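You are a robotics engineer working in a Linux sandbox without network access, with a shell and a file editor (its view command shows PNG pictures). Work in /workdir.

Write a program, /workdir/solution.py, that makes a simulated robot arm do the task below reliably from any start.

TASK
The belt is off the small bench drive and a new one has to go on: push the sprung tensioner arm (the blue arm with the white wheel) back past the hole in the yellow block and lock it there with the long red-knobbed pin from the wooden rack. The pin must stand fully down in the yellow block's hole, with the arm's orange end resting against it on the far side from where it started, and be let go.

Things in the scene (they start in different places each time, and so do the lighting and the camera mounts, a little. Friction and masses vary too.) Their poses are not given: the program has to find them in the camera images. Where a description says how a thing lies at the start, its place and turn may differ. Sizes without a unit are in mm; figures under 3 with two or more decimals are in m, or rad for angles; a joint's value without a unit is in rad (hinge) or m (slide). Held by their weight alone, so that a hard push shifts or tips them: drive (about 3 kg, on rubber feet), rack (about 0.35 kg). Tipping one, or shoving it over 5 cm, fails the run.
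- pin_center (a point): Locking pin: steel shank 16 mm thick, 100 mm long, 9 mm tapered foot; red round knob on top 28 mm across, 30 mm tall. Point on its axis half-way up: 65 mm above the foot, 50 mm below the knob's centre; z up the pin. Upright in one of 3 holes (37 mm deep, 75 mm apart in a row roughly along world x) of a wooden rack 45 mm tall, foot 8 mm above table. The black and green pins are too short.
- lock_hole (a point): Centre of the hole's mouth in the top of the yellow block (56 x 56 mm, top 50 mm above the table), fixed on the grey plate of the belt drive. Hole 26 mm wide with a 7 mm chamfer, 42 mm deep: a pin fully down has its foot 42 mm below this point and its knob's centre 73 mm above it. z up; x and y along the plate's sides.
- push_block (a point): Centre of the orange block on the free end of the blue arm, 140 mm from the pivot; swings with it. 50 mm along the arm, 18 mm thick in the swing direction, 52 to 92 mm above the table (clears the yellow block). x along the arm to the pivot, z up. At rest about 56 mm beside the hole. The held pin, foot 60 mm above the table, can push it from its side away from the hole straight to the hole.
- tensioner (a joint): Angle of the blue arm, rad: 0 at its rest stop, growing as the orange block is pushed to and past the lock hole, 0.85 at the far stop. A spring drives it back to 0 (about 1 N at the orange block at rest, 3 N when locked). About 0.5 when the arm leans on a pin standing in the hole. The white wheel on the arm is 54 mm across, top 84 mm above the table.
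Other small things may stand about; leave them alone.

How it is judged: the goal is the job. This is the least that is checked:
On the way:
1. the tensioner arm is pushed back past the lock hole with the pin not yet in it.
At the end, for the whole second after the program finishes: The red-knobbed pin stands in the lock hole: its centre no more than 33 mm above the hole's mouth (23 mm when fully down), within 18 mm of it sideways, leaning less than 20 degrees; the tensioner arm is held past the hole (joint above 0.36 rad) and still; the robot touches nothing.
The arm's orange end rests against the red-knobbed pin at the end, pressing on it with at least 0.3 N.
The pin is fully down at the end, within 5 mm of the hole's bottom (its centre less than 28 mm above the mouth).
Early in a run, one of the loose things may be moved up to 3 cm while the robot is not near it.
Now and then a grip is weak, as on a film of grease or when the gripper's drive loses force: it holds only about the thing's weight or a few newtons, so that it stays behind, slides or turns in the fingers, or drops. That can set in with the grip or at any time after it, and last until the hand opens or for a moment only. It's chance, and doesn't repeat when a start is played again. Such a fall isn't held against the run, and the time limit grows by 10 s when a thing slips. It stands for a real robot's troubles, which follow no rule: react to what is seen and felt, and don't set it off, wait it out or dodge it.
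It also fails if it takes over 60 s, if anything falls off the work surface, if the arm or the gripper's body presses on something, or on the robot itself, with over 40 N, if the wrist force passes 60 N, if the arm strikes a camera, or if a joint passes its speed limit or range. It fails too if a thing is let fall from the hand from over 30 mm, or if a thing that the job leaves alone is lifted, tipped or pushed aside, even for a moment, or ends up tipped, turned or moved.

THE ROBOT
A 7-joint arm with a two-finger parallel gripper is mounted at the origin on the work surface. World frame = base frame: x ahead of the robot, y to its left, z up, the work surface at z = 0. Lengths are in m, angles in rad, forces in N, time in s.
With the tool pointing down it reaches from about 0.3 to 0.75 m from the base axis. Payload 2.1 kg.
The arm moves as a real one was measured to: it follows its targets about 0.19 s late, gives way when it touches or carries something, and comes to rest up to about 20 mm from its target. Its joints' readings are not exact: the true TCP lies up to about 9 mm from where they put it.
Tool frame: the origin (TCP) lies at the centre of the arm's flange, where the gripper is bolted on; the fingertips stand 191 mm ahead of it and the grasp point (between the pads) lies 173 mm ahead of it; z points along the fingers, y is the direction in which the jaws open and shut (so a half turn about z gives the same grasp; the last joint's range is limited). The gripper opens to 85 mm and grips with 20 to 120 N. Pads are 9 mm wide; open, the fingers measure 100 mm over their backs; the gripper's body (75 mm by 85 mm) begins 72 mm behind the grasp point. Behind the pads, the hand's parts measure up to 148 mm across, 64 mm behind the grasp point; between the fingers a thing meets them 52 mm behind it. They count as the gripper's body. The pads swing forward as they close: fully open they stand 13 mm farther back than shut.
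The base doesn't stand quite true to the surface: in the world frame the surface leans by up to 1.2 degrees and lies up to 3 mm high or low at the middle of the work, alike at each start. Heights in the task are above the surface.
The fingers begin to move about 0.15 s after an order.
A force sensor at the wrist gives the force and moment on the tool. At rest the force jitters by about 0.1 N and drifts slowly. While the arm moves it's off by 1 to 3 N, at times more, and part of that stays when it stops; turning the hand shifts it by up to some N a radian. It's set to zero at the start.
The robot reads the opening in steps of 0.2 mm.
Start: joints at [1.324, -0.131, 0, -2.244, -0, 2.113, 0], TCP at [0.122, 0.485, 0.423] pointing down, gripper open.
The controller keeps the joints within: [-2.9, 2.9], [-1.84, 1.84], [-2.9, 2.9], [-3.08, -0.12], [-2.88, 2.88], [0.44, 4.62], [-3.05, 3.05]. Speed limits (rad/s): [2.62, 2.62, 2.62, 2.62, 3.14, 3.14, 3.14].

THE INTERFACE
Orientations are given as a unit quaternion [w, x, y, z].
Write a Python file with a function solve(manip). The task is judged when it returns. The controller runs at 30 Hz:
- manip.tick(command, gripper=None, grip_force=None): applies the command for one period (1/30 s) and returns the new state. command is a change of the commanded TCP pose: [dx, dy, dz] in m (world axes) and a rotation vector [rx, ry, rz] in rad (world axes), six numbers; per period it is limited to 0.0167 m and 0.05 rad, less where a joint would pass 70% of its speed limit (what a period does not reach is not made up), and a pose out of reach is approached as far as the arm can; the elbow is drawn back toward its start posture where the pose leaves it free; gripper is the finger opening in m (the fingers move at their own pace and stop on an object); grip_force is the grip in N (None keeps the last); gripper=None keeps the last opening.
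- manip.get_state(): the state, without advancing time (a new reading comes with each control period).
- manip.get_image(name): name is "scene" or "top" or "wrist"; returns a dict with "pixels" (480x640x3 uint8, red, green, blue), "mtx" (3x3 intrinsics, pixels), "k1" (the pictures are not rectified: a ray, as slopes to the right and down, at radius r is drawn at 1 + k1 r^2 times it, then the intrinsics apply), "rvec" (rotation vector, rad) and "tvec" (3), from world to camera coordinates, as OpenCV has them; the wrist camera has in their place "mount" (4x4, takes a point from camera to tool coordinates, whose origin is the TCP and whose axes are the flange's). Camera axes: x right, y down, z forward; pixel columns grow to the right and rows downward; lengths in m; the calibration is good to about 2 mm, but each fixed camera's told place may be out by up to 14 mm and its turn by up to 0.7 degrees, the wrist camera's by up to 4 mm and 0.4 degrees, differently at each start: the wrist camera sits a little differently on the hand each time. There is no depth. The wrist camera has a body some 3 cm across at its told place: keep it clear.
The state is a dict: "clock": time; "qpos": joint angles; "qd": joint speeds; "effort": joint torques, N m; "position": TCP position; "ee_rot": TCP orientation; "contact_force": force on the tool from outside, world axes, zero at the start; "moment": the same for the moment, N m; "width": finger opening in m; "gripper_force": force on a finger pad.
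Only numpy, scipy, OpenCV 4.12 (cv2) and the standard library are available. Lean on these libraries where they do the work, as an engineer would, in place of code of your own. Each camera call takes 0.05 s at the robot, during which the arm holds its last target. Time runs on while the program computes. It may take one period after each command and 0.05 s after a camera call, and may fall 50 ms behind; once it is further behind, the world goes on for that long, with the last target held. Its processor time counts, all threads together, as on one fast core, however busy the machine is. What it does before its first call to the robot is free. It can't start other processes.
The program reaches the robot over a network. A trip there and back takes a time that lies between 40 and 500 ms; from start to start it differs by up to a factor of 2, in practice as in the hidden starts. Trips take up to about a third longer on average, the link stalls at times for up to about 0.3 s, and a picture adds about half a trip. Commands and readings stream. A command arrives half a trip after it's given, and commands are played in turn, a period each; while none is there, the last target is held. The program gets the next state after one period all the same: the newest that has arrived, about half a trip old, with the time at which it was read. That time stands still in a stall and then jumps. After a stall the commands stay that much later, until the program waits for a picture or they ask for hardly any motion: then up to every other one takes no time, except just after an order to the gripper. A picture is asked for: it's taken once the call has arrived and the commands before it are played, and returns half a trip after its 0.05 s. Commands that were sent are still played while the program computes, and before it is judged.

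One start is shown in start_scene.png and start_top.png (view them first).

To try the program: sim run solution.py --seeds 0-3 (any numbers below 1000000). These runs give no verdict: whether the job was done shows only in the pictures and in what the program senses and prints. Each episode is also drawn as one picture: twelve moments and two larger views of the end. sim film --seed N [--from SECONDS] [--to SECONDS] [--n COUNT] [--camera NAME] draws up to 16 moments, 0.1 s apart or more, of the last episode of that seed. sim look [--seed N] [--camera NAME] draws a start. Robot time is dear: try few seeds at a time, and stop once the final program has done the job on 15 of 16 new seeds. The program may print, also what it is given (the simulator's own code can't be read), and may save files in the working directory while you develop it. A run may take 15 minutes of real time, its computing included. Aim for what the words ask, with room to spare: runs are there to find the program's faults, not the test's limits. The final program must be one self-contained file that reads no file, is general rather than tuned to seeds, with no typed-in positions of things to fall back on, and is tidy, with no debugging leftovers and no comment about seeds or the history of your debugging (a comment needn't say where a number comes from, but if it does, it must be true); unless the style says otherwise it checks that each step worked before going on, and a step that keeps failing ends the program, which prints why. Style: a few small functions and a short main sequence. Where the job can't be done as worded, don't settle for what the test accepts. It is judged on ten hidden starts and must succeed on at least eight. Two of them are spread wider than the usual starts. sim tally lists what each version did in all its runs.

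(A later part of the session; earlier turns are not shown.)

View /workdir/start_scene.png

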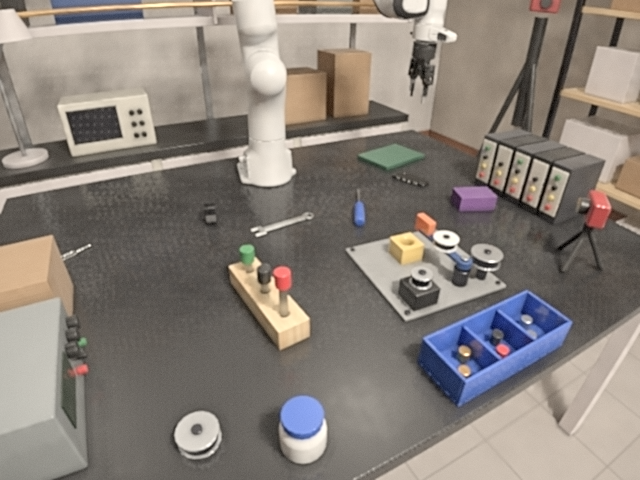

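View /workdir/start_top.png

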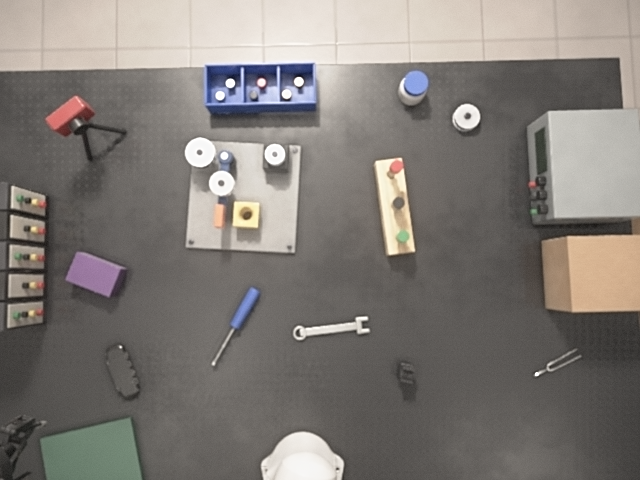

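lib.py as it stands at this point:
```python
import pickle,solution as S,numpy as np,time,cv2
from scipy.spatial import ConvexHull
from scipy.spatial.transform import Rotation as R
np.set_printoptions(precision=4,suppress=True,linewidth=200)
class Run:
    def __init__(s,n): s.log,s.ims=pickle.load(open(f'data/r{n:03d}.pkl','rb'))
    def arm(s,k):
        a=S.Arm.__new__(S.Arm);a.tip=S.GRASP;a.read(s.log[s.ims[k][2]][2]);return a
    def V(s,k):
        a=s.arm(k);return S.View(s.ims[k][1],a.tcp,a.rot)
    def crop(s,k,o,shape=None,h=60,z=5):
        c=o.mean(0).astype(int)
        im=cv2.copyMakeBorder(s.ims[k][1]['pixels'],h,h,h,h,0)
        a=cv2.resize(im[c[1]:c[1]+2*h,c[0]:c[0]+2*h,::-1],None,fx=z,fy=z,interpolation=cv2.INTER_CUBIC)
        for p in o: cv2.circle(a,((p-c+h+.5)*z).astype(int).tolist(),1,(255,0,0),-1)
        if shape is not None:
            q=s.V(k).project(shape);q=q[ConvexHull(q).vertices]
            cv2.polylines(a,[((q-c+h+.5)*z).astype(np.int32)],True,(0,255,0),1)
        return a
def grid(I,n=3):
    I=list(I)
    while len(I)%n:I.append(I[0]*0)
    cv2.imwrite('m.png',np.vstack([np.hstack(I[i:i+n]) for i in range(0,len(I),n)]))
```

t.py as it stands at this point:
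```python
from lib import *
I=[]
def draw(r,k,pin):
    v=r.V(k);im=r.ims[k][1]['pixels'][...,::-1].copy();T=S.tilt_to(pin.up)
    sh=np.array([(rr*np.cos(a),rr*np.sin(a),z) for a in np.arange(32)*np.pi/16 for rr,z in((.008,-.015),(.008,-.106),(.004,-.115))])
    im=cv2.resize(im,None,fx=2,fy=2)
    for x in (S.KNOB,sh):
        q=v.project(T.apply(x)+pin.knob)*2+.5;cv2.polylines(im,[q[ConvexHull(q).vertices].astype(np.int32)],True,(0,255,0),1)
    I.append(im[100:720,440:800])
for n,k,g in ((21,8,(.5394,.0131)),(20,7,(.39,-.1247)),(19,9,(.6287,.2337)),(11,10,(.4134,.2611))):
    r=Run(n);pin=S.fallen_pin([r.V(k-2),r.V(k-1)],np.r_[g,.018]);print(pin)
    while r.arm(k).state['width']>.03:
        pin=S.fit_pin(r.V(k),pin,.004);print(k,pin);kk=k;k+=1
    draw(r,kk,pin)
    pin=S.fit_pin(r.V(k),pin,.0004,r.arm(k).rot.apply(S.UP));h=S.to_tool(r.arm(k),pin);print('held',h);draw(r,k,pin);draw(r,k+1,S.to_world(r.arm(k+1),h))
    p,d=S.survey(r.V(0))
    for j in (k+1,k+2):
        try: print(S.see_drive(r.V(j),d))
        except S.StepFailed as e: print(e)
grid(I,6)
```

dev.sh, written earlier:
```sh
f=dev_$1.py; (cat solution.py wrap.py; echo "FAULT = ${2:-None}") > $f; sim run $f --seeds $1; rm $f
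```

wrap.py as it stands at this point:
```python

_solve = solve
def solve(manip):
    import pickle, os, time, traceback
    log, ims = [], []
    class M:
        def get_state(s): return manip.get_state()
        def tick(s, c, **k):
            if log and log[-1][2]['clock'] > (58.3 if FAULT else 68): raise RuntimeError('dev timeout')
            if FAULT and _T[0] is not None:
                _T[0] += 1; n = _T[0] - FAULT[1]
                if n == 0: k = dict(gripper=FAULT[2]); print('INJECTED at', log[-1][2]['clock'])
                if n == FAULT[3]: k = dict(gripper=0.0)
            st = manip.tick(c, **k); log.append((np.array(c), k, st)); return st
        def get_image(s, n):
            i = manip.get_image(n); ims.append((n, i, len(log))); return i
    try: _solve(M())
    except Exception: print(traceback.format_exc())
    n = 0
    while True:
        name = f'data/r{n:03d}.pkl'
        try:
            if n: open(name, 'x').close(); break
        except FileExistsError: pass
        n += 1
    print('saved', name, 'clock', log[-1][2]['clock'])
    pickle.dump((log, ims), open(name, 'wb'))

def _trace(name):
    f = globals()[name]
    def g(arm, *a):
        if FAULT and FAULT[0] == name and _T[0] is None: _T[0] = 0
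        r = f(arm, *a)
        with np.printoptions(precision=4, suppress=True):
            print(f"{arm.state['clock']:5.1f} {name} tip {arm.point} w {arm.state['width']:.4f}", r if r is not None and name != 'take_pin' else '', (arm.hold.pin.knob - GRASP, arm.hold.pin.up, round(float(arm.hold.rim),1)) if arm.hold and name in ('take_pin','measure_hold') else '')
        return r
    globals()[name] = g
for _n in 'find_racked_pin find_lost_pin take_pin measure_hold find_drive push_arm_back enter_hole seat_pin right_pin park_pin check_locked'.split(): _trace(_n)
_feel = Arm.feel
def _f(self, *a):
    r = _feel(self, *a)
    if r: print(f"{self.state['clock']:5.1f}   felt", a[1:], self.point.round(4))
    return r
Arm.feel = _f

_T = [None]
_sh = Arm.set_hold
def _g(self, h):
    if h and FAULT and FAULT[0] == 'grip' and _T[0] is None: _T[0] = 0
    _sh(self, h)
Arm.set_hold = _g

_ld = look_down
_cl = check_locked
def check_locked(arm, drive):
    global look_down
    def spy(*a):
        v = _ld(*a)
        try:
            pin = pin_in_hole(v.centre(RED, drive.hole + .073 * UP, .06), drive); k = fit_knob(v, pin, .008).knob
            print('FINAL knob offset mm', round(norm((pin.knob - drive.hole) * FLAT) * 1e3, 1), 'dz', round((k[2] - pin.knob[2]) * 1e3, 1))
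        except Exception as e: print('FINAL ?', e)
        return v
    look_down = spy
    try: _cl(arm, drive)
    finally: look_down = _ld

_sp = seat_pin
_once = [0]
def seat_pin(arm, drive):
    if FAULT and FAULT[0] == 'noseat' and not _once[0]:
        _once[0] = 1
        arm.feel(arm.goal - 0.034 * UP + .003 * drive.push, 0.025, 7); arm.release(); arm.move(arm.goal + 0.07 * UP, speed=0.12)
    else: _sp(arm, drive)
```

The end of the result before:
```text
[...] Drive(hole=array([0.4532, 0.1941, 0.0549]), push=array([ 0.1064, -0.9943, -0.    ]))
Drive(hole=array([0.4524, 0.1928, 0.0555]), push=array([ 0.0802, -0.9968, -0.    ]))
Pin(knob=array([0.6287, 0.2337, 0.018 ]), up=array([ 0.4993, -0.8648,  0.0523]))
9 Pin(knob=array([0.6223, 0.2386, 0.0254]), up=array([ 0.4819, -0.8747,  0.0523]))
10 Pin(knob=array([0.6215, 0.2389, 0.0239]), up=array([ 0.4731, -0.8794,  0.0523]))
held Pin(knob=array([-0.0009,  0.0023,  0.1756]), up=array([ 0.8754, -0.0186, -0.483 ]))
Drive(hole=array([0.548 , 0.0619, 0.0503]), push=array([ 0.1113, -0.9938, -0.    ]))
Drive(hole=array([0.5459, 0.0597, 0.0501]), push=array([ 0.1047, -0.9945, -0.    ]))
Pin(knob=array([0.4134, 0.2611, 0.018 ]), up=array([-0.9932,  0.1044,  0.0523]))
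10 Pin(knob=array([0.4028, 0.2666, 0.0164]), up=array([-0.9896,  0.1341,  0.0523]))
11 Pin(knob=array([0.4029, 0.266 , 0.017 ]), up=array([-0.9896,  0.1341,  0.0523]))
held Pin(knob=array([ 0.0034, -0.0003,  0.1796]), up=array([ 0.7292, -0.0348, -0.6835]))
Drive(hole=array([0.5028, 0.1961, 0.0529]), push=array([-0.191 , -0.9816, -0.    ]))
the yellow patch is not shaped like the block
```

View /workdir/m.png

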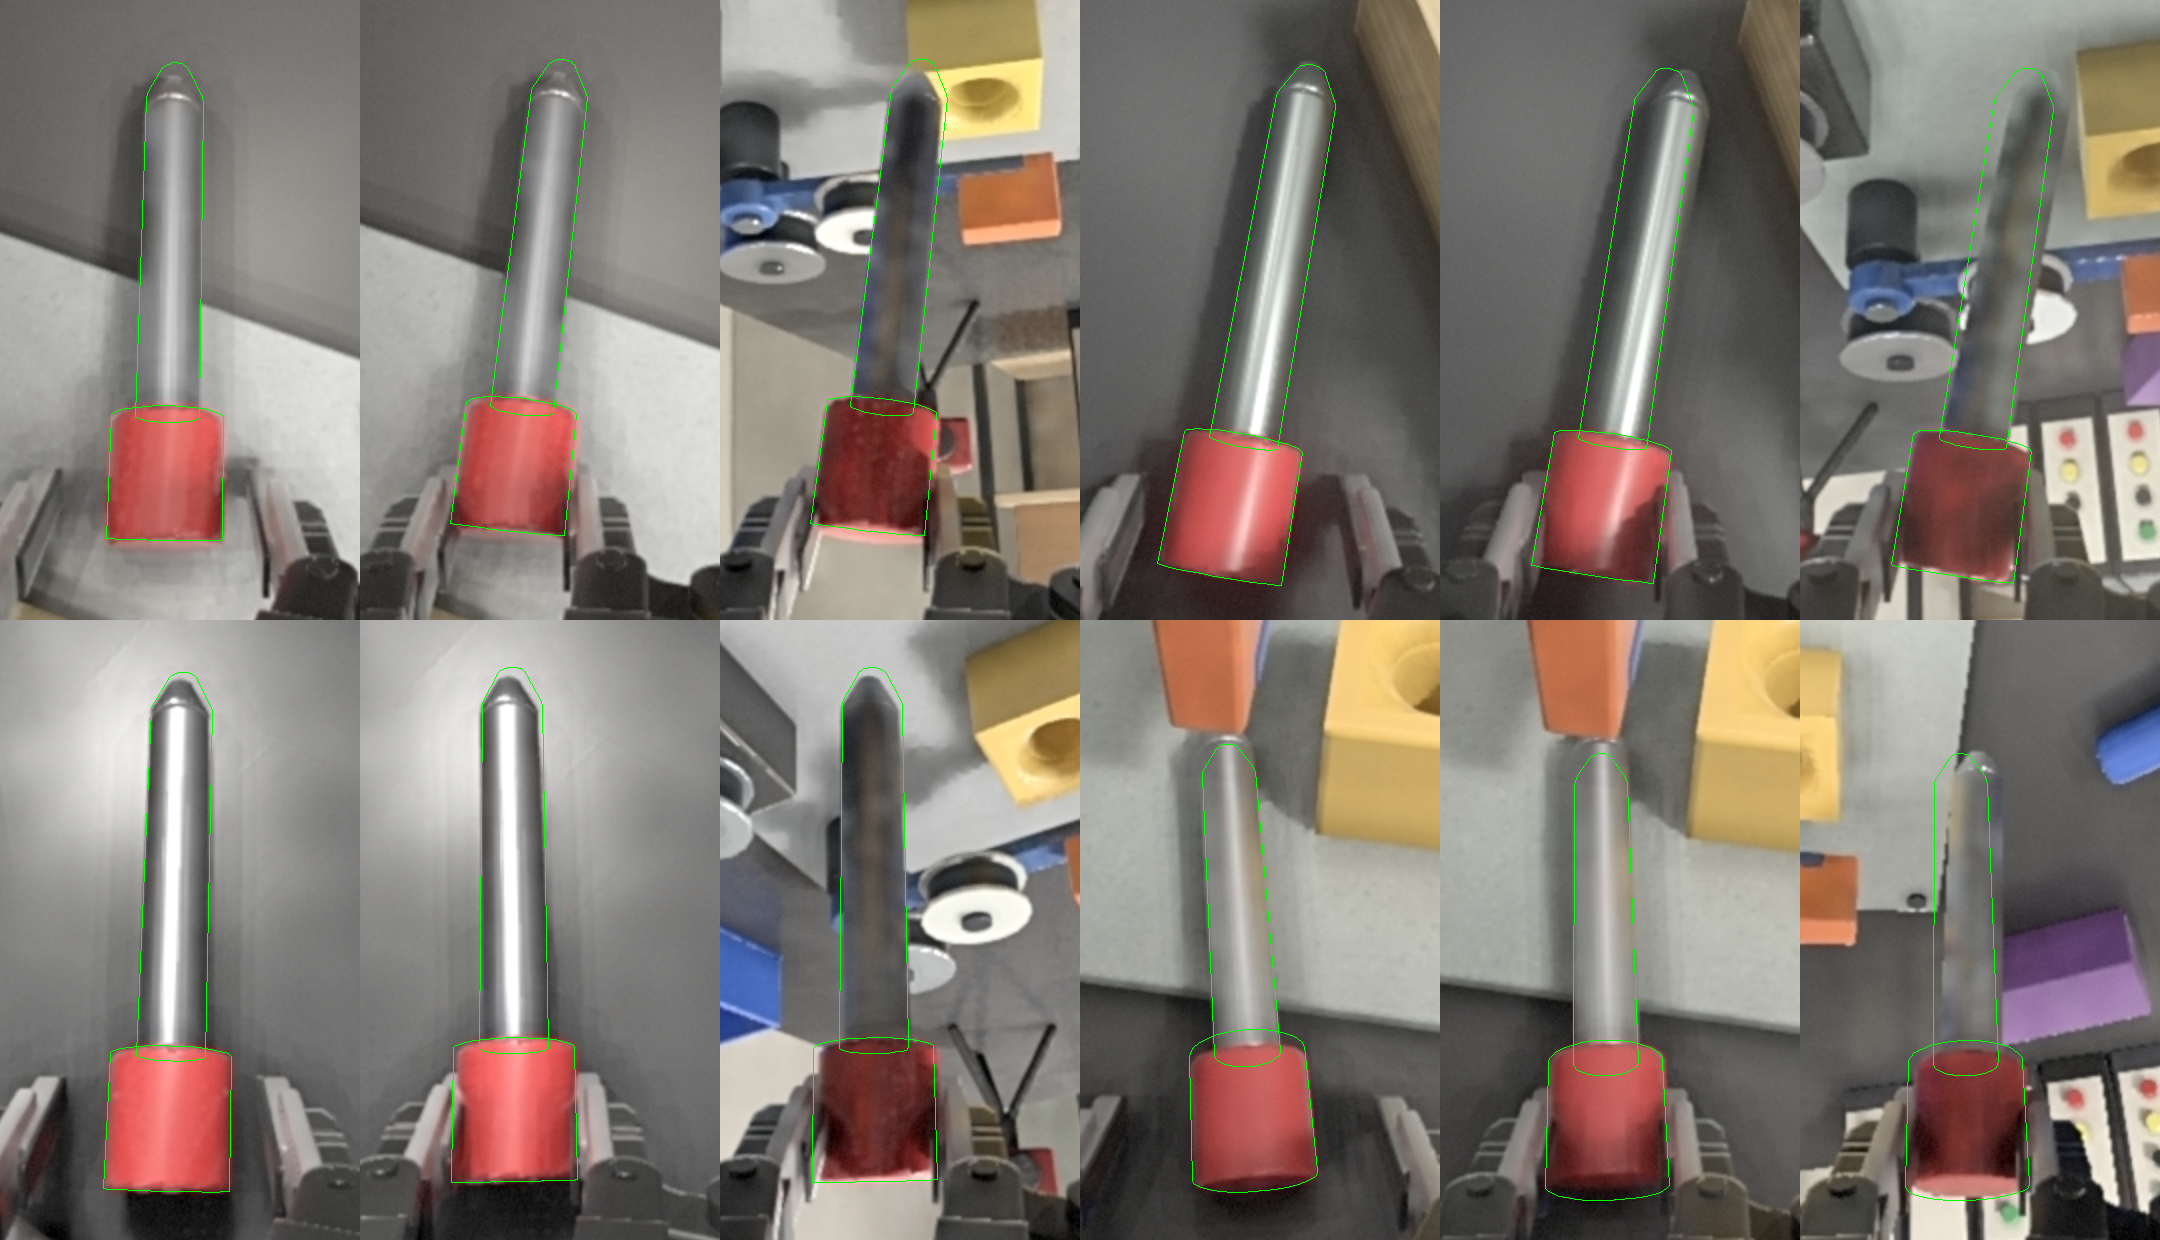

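```bash
cd /workdir; sed -i 's/(58.3 if FAULT else 68)/(58.5 if FAULT else 68)/' wrap.py; bash dev.sh 18 "('find_drive',22,0.05,14)" > o1 & bash dev.sh 16 "('find_drive',10,0.05,14)" > o2 & bash dev.sh 17 "('push_arm_back',85,0.034,6)" > o3; wait; cat o1 o2 o3
```

```text
seed 18: ran (58.87 s, 0.41 s of it while the program computed)
  peaks (forces smoothed over 0.04 s; joint_speed as a share of its limit): {'wrist_N': 11.4, 'joint_speed': 0.53}
  printed:
      4.9 find_racked_pin tip [ 0.7263 -0.216   0.2159] w 0.0855 Pin(knob=array([ 0.6872, -0.2362,  0.123 ]), up=array([0., 0., 1.])) 
     10.7 take_pin tip [ 0.6883 -0.2335  0.0138] w 0.0245  (array([ 0.0013,  0.0004, -0.0054]), array([ 0.0014, -0.    , -1.    ]), 355.4)
    INJECTED at 13.125
    Attempt 1 failed at 14.3 s: the pin has left the fingers.
    Attempt 2 failed at 16.9 s: nothing of hue (17, 40) is seen near [0.526 0.111 0.05 ].
     22.6 find_lost_pin tip [ 0.7778 -0.0935  0.2405] w 0.0850 Pin(knob=array([ 0.7541, -0.0421,  0.018 ]), up=array([-0.4062, -0.9123,  0.0523])) 
     32.7 take_pin tip [0.7953 0.0613 0.0188] w 0.0226  (array([-0.0008,  0.0003,  0.0047]), array([ 0.8745,  0.0282, -0.4842]), 328.1)
     41.9 find_drive tip [ 0.4872 -0.0658  0.1233] w 0.0226 Drive(hole=array([0.4743, 0.0681, 0.0527]), push=array([-0.107 , -0.9943, -0.    ])) 
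     46.9 push_arm_back tip [0.4719 0.0739 0.0662] w 0.0226  
     50.5 enter_hole tip [0.4699 0.0678 0.03  ] w 0.0226  
     51.8   felt (0.018, 3) [0.4753 0.0763 0.0275]
     51.8 meet_wall tip [0.4753 0.0763 0.0275] w 0.0226  
     53.1   felt (0.025, 7) [0.4747 0.0754 0.0162]
     54.7 press_home tip [0.4737 0.0744 0.1595] w 0.0850  
    FINAL knob offset mm 14.1 dz -1.6
     57.4 check_locked tip [0.4874 0.1105 0.2086] w 0.0850  
    The tensioner is locked.
    saved data/r024.pkl clock 57.35
seed 18 drawn, picture: /workdir/pics/film_25_18.png
1 run
seed 16: ran (51.67 s, 0.23 s of it while the program computed)
  peaks (forces smoothed over 0.04 s; joint_speed as a share of its limit): {'wrist_N': 16.3, 'joint_speed': 0.69}
  printed:
      3.9 find_racked_pin tip [ 0.5162 -0.2015  0.2184] w 0.0855 Pin(knob=array([ 0.4913, -0.2008,  0.123 ]), up=array([0., 0., 1.])) 
      8.5 take_pin tip [ 0.4902 -0.2009  0.0095] w 0.0242  (array([-0.0007,  0.0017, -0.0037]), array([-0.004,  0.   , -1.   ]), 349.4)
    INJECTED at 10.5333
    Attempt 1 failed at 11.7 s: the pin has left the fingers.
     16.1 find_lost_pin tip [ 0.4534 -0.1505  0.2412] w 0.0850 Pin(knob=array([ 0.3909, -0.1238,  0.018 ]), up=array([-0.9835,  0.1734,  0.0523])) 
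     26.1 take_pin tip [ 0.5018 -0.1223  0.0118] w 0.0236  (array([ 0.0006, -0.0005,  0.003 ]), array([ 0.872 ,  0.0517, -0.4868]), 335.6)
     36.3 find_drive tip [0.5039 0.0672 0.1193] w 0.0236 Drive(hole=array([0.4469, 0.1918, 0.0543]), push=array([ 0.122 , -0.9925, -0.    ])) 
     41.3 push_arm_back tip [0.4436 0.1971 0.0679] w 0.0236  
     44.1   felt (0.04, 9) [0.4489 0.196  0.0565]
     46.6   felt (0.04, 9) [0.4358 0.1884 0.0566]
     48.8   felt (0.04, 9) [0.4397 0.1883 0.0564]
    Attempt 2 failed at 50.0 s: the pin does not enter the hole.
    Giving up: no attempts or time left.
    saved data/r022.pkl clock 50.0333
seed 16 drawn, picture: /workdir/pics/film_26_16.png
1 run
seed 17: ran (58.89 s, 0.17 s of it while the program computed)
  peaks (forces smoothed over 0.04 s; joint_speed as a share of its limit): {'wrist_N': 9.94, 'joint_speed': 0.47}
  printed:
      4.0 find_racked_pin tip [ 0.4076 -0.3155  0.2213] w 0.0855 Pin(knob=array([ 0.3822, -0.3419,  0.123 ]), up=array([0., 0., 1.])) 
      9.3 take_pin tip [ 0.3826 -0.3397  0.0064] w 0.0251  (array([-0.0009,  0.0016, -0.0049]), array([ 0.0005, -0.    , -1.    ]), 351.0)
     15.6 find_drive tip [0.5489 0.1466 0.1171] w 0.0251 Drive(hole=array([0.5577, 0.0561, 0.0499]), push=array([ 0.119 , -0.9929, -0.    ])) 
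    INJECTED at 18.3583
    Attempt 1 failed at 19.1 s: the pin has left the fingers.
     23.9 find_lost_pin tip [0.5632 0.287  0.2443] w 0.0850 Pin(knob=array([0.5555, 0.222 , 0.018 ]), up=array([ 0.0697, -0.9962,  0.0523])) 
     33.5 take_pin tip [0.5429 0.3433 0.019 ] w 0.0225  (array([-0.    ,  0.0022,  0.0028]), array([ 0.8683, -0.0289, -0.4952]), 332.3)
     41.5 find_drive tip [ 0.5587 -0.0836  0.1162] w 0.0225 Drive(hole=array([0.5461, 0.0596, 0.0503]), push=array([ 0.1094, -0.994 , -0.    ])) 
     46.6 push_arm_back tip [0.5451 0.0687 0.0643] w 0.0225  
     49.5 enter_hole tip [0.5445 0.0593 0.0324] w 0.0225  
     51.0   felt (0.018, 3) [0.5495 0.0655 0.0209]
     51.0 meet_wall tip [0.5495 0.0655 0.0209] w 0.0225  
     52.8   felt (0.025, 7) [0.5463 0.0636 0.0131]
     54.3 press_home tip [0.5456 0.0617 0.1383] w 0.0850  
    FINAL knob offset mm 9.7 dz 9.5
     57.4 check_locked tip [0.565  0.0989 0.2123] w 0.0850  
    The tensioner is locked.
    saved data/r023.pkl clock 57.3917
seed 17 drawn, picture: /workdir/pics/film_24_17.png
1 run
```

```bash
cd /workdir; cat > t.py <<'E'
from lib import *
I=[]
r=Run(22);print([(k,round(r.log[i[2]][2]['clock'],1)) for k,i in enumerate(r.ims)])
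I+=[r.ims[k][1]['pixels'][...,::-1] for k in (-3,-2,-1)]
for c,k,s in r.log[r.ims[6][2]::15]: print(round(s['clock'],2),s['position'].round(3),s['qpos'].round(2),(np.abs(s['qd'])/[2.62,2.62,2.62,2.62,3.14,3.14,3.14]).max().round(2),s['contact_force'].round(1))
r=Run(24);print([(k,i[0],round(r.log[i[2]][2]['clock'],1)) for k,i in enumerate(r.ims)])
I+=[r.ims[k][1]['pixels'][...,::-1] for k in (5,6,7)]
grid(I,3)
E
python3 t.py; sim film --seed 16 --from 41 --to 49 --n 4 --camera wrist
```

View /workdir/m.png

View /workdir/pics/film_26_16.png

```text
[(0, 0.3), (1, 3.9), (2, 5.1), (3, 7.2), (4, 8.5), (5, 14.3), (6, 16.1), (7, 22.1), (8, 24.8), (9, 26.1), (10, 36.3), (11, 41.3)]
16.14 [ 0.453 -0.153  0.414] [-0.07 -0.19 -0.25 -2.32 -0.04  2.14 -0.42] 0.02 [-2.8  2.1 -0.1]
16.66 [ 0.452 -0.155  0.413] [-0.1  -0.19 -0.22 -2.33 -0.04  2.14 -0.4 ] 0.1 [-2.8  1.9 -0.1]
17.16 [ 0.446 -0.152  0.399] [-0.17 -0.19 -0.15 -2.37 -0.04  2.17  0.03] 0.38 [-3.3  3.6  0.2]
17.66 [ 0.437 -0.148  0.38 ] [-0.24 -0.19 -0.08 -2.42 -0.03  2.22  0.63] 0.38 [-2.2  5.7 -0.1]
18.16 [ 0.426 -0.142  0.362] [-0.31 -0.2  -0.01 -2.48 -0.01  2.27  1.23] 0.38 [-0.6  5.2 -0. ]
18.66 [ 0.414 -0.136  0.346] [-0.37 -0.21  0.05 -2.54  0.01  2.31  1.83] 0.38 [1.3 6.7 0.9]
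19.16 [ 0.402 -0.13   0.33 ] [-0.42 -0.22  0.1  -2.6   0.03  2.35  2.4 ] 0.33 [ 1.7  5.3 -0.1]
19.66 [ 0.393 -0.127  0.319] [-0.44 -0.22  0.13 -2.63  0.05  2.38  2.79] 0.09 [ 2.1  4.1 -0.1]
20.16 [ 0.365 -0.126  0.313] [-0.4  -0.31  0.09 -2.8   0.18  2.66  2.73] 0.3 [3.2 4.2 0.4]
20.65 [ 0.315 -0.121  0.3  ] [-0.18 -0.41 -0.12 -3.01  0.42  3.01  2.51] 0.13 [3.  3.9 1.5]
21.15 [ 0.31  -0.118  0.265] [ 0.34 -0.32 -0.62 -3.03  0.52  3.24  2.38] 0.66 [3.1 4.3 1.5]
21.66 [ 0.31  -0.125  0.229] [ 0.93 -0.27 -1.26 -3.01  0.42  3.39  2.38] 0.11 [3.6 4.5 1.7]
22.38 [ 0.315 -0.123  0.229] [ 0.96 -0.25 -1.28 -3.    0.42  3.39  2.39] 0.0 [3.  4.2 1.5]
22.87 [ 0.309 -0.114  0.219] [ 1.12 -0.25 -1.43 -3.02  0.39  3.45  2.41] 0.3 [4.3 3.9 1.6]
23.38 [ 0.307 -0.106  0.191] [ 1.64 -0.32 -1.93 -3.01  0.4   3.6   2.41] 0.26 [3.9 3.6 1.9]
23.88 [ 0.31  -0.108  0.177] [ 1.72 -0.43 -2.02 -2.98  0.46  3.66  2.32] 0.02 [3.5 4.3 1.7]
24.38 [ 0.309 -0.11   0.174] [ 1.72 -0.45 -2.02 -2.97  0.48  3.67  2.27] 0.01 [1.4 6.1 6.7]
25.14 [ 0.309 -0.109  0.174] [ 1.72 -0.46 -2.02 -2.97  0.51  3.68  2.26] 0.01 [2.3 5.1 5.1]
25.63 [ 0.311 -0.107  0.176] [ 1.72 -0.46 -2.   -2.97  0.52  3.69  2.25] 0.01 [1.2 6.1 9.1]
26.43 [ 0.31  -0.107  0.176] [ 1.71 -0.47 -2.   -2.97  0.52  3.69  2.24] 0.04 [2.3 6.9 3.1]
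26.93 [ 0.314 -0.115  0.202] [ 1.43 -0.42 -1.72 -2.98  0.55  3.58  2.23] 0.42 [ 4.   3.8 -1.2]
27.43 [ 0.3   -0.115  0.218] [ 1.15 -0.33 -1.42 -3.03  0.6   3.49  2.23] 0.03 [ 3.   3.6 -0.4]
27.93 [ 0.298 -0.11   0.246] [ 0.65 -0.3  -0.82 -3.02  0.85  3.34  2.12] 0.69 [3.1 4.4 0. ]
28.43 [ 0.314 -0.112  0.271] [-0.18 -0.3  -0.02 -3.    0.66  3.05  2.31] 0.66 [ 1.9  4.4 -1.4]
28.93 [ 0.373 -0.115  0.316] [-0.56 -0.31  0.28 -2.75  0.2   2.54  2.72] 0.12 [ 4.4  3.8 -0.9]
29.43 [ 0.378 -0.128  0.314] [-0.54 -0.27  0.23 -2.72  0.14  2.51  2.55] 0.33 [ 2.   4.8 -1.6]
29.92 [ 0.398 -0.155  0.316] [-0.47 -0.19  0.1  -2.62  0.11  2.48  1.97] 0.37 [ 1.8  7.  -1.5]
30.43 [ 0.447 -0.161  0.317] [-0.42 -0.05  0.07 -2.46  0.08  2.42  1.42] 0.32 [-1.4  7.  -1.3]
30.92 [ 0.505 -0.139  0.316] [-0.35  0.09  0.08 -2.28  0.04  2.36  0.94] 0.28 [-3.7  4.9 -1.8]
31.42 [ 0.555 -0.081  0.315] [-0.29  0.19  0.15 -2.14 -0.01  2.3   0.52] 0.26 [-3.3  4.  -0.2]
31.93 [ 0.579 -0.     0.314] [-0.21  0.24  0.21 -2.07 -0.07  2.27  0.1 ] 0.26 [-3.5  3.2 -1.2]
32.42 [0.575 0.081 0.315] [-0.12  0.25  0.27 -2.06 -0.12  2.27 -0.31] 0.27 [-1.4  1.2 -2. ]
32.92 [0.542 0.15  0.309] [-0.03  0.21  0.31 -2.13 -0.13  2.27 -0.76] 0.26 [-1.  -0.5 -2.4]
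33.42 [0.513 0.17  0.312] [ 0.02  0.15  0.31 -2.21 -0.13  2.31 -0.98] 0.06 [ 0.5  0.4 -1.9]
33.92 [0.503 0.106 0.328] [ 0.01  0.03  0.2  -2.34  0.32  2.42 -1.43] 0.46 [-0.7  2.  -2. ]
34.42 [ 0.471 -0.004  0.318] [-0.04 -0.05 -0.   -2.45  0.91  2.32 -2.08] 0.34 [ 1.4  2.2 -2.7]
34.9 [ 0.444 -0.076  0.289] [-0.14 -0.01 -0.14 -2.47  1.14  2.05 -2.41] 0.09 [ 0.   2.4 -3.4]
35.42 [ 0.442 -0.078  0.282] [-0.15  0.01 -0.14 -2.47  1.16  2.03 -2.43] 0.0 [ 0.7  2.5 -3.6]
36.26 [ 0.459 -0.08   0.32 ] [-0.19 -0.01 -0.13 -2.4   1.18  1.91 -2.44] 0.01 [ 1.2  3.1 -3.8]
36.76 [ 0.458 -0.063  0.318] [-0.19 -0.02 -0.09 -2.42  1.21  1.91 -2.44] 0.11 [ 1.8  1.8 -3.1]
37.26 [0.422 0.065 0.318] [-0.03 -0.16  0.07 -2.59  1.46  2.11 -2.42] 0.18 [ 0.5  3.1 -3.9]
37.69 [0.392 0.134 0.319] [ 0.12 -0.22  0.14 -2.65  1.64  2.25 -2.41] 0.07 [ 0.6  4.3 -2.6]
38.25 [0.382 0.132 0.304] [ 0.15 -0.22  0.13 -2.68  1.68  2.27 -2.42] 0.06 [ 0.3  2.3 -3.9]
38.76 [0.386 0.126 0.269] [ 0.17 -0.11  0.09 -2.67  1.72  2.27 -2.52] 0.05 [ 0.8  2.7 -3.9]
39.26 [0.396 0.129 0.268] [ 0.19 -0.08  0.07 -2.64  1.73  2.28 -2.52] 0.03 [ 0.6  3.1 -4.3]
39.76 [0.403 0.107 0.267] [ 0.19 -0.08  0.01 -2.64  1.68  2.27 -2.53] 0.06 [ 0.7  4.7 -3.9]
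40.25 [0.405 0.075 0.265] [ 0.16 -0.08 -0.05 -2.64  1.59  2.21 -2.53] 0.06 [ 1.3  5.5 -3.2]
40.76 [0.401 0.05  0.267] [ 0.12 -0.1  -0.09 -2.66  1.52  2.17 -2.53] 0.02 [ 0.5  4.8 -3.7]
41.52 [0.4   0.05  0.268] [ 0.12 -0.1  -0.09 -2.66  1.51  2.17 -2.53] 0.01 [ 0.7  5.2 -3.9]
42.02 [0.399 0.045 0.265] [ 0.11 -0.1  -0.1  -2.66  1.51  2.16 -2.53] 0.01 [ 0.5  5.  -2.4]
42.53 [0.399 0.044 0.259] [ 0.11 -0.08 -0.1  -2.66  1.51  2.16 -2.54] 0.02 [ 0.5  5.1 -3. ]
43.02 [0.403 0.043 0.257] [ 0.1  -0.06 -0.1  -2.65  1.51  2.15 -2.54] 0.01 [-1.   5.1 -2.1]
43.53 [0.405 0.043 0.257] [ 0.1  -0.06 -0.1  -2.64  1.51  2.15 -2.55] 0.01 [-1.   5.  -1.6]
44.02 [0.406 0.043 0.254] [ 0.09 -0.04 -0.09 -2.64  1.52  2.13 -2.57] 0.02 [-2.   4.1  5.8]
44.53 [0.407 0.041 0.252] [ 0.07 -0.03 -0.08 -2.63  1.53  2.11 -2.58] 0.01 [-0.1  5.3 -2.3]
45.03 [0.407 0.037 0.258] [ 0.06 -0.05 -0.08 -2.63  1.5   2.11 -2.58] 0.01 [ 0.1  5.5 -3.9]
45.53 [0.403 0.036 0.263] [ 0.05 -0.08 -0.08 -2.65  1.49  2.12 -2.57] 0.02 [ 0.2  5.1 -3.1]
46.02 [0.395 0.036 0.261] [ 0.05 -0.09 -0.08 -2.67  1.49  2.13 -2.57] 0.01 [ 0.4  5.4 -3.2]
46.53 [0.392 0.038 0.255] [ 0.05 -0.08 -0.07 -2.68  1.51  2.14 -2.57] 0.03 [-0.1  4.4  3.9]
47.03 [0.397 0.042 0.253] [ 0.06 -0.06 -0.06 -2.67  1.54  2.14 -2.57] 0.01 [-2.6  4.3  7.1]
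47.53 [0.399 0.041 0.261] [ 0.06 -0.08 -0.06 -2.66  1.5   2.15 -2.55] 0.03 [ 0.1  4.9 -4. ]
48.03 [0.4   0.041 0.268] [ 0.06 -0.1  -0.06 -2.66  1.49  2.15 -2.52] 0.0 [-0.1  5.  -3.5]
48.52 [0.4   0.041 0.264] [ 0.06 -0.09 -0.06 -2.66  1.49  2.15 -2.52] 0.03 [-0.   4.8 -2.5]
49.03 [0.4   0.041 0.256] [ 0.06 -0.07 -0.06 -2.66  1.52  2.15 -2.53] 0.02 [-2.7  4.9  6.5]
49.53 [0.404 0.041 0.261] [ 0.06 -0.07 -0.06 -2.65  1.51  2.15 -2.54] 0.02 [-0.6  5.3 -4.1]
50.03 [0.403 0.041 0.274] [ 0.06 -0.11 -0.06 -2.65  1.48  2.15 -2.52] 0.02 [ 0.4  5.3 -4. ]
[(0, 'top', 0.4), (1, 'wrist', 4.9), (2, 'wrist', 6.6), (3, 'wrist', 9.4), (4, 'wrist', 10.7), (5, 'wrist', 16.9), (6, 'wrist', 19.2), (7, 'wrist', 22.6), (8, 'wrist', 27.8), (9, 'wrist', 31.4), (10, 'wrist', 32.7), (11, 'wrist', 40.7), (12, 'wrist', 41.9), (13, 'wrist', 46.9), (14, 'wrist', 57.4)]
picture: /workdir/pics/part_2_16.png
```

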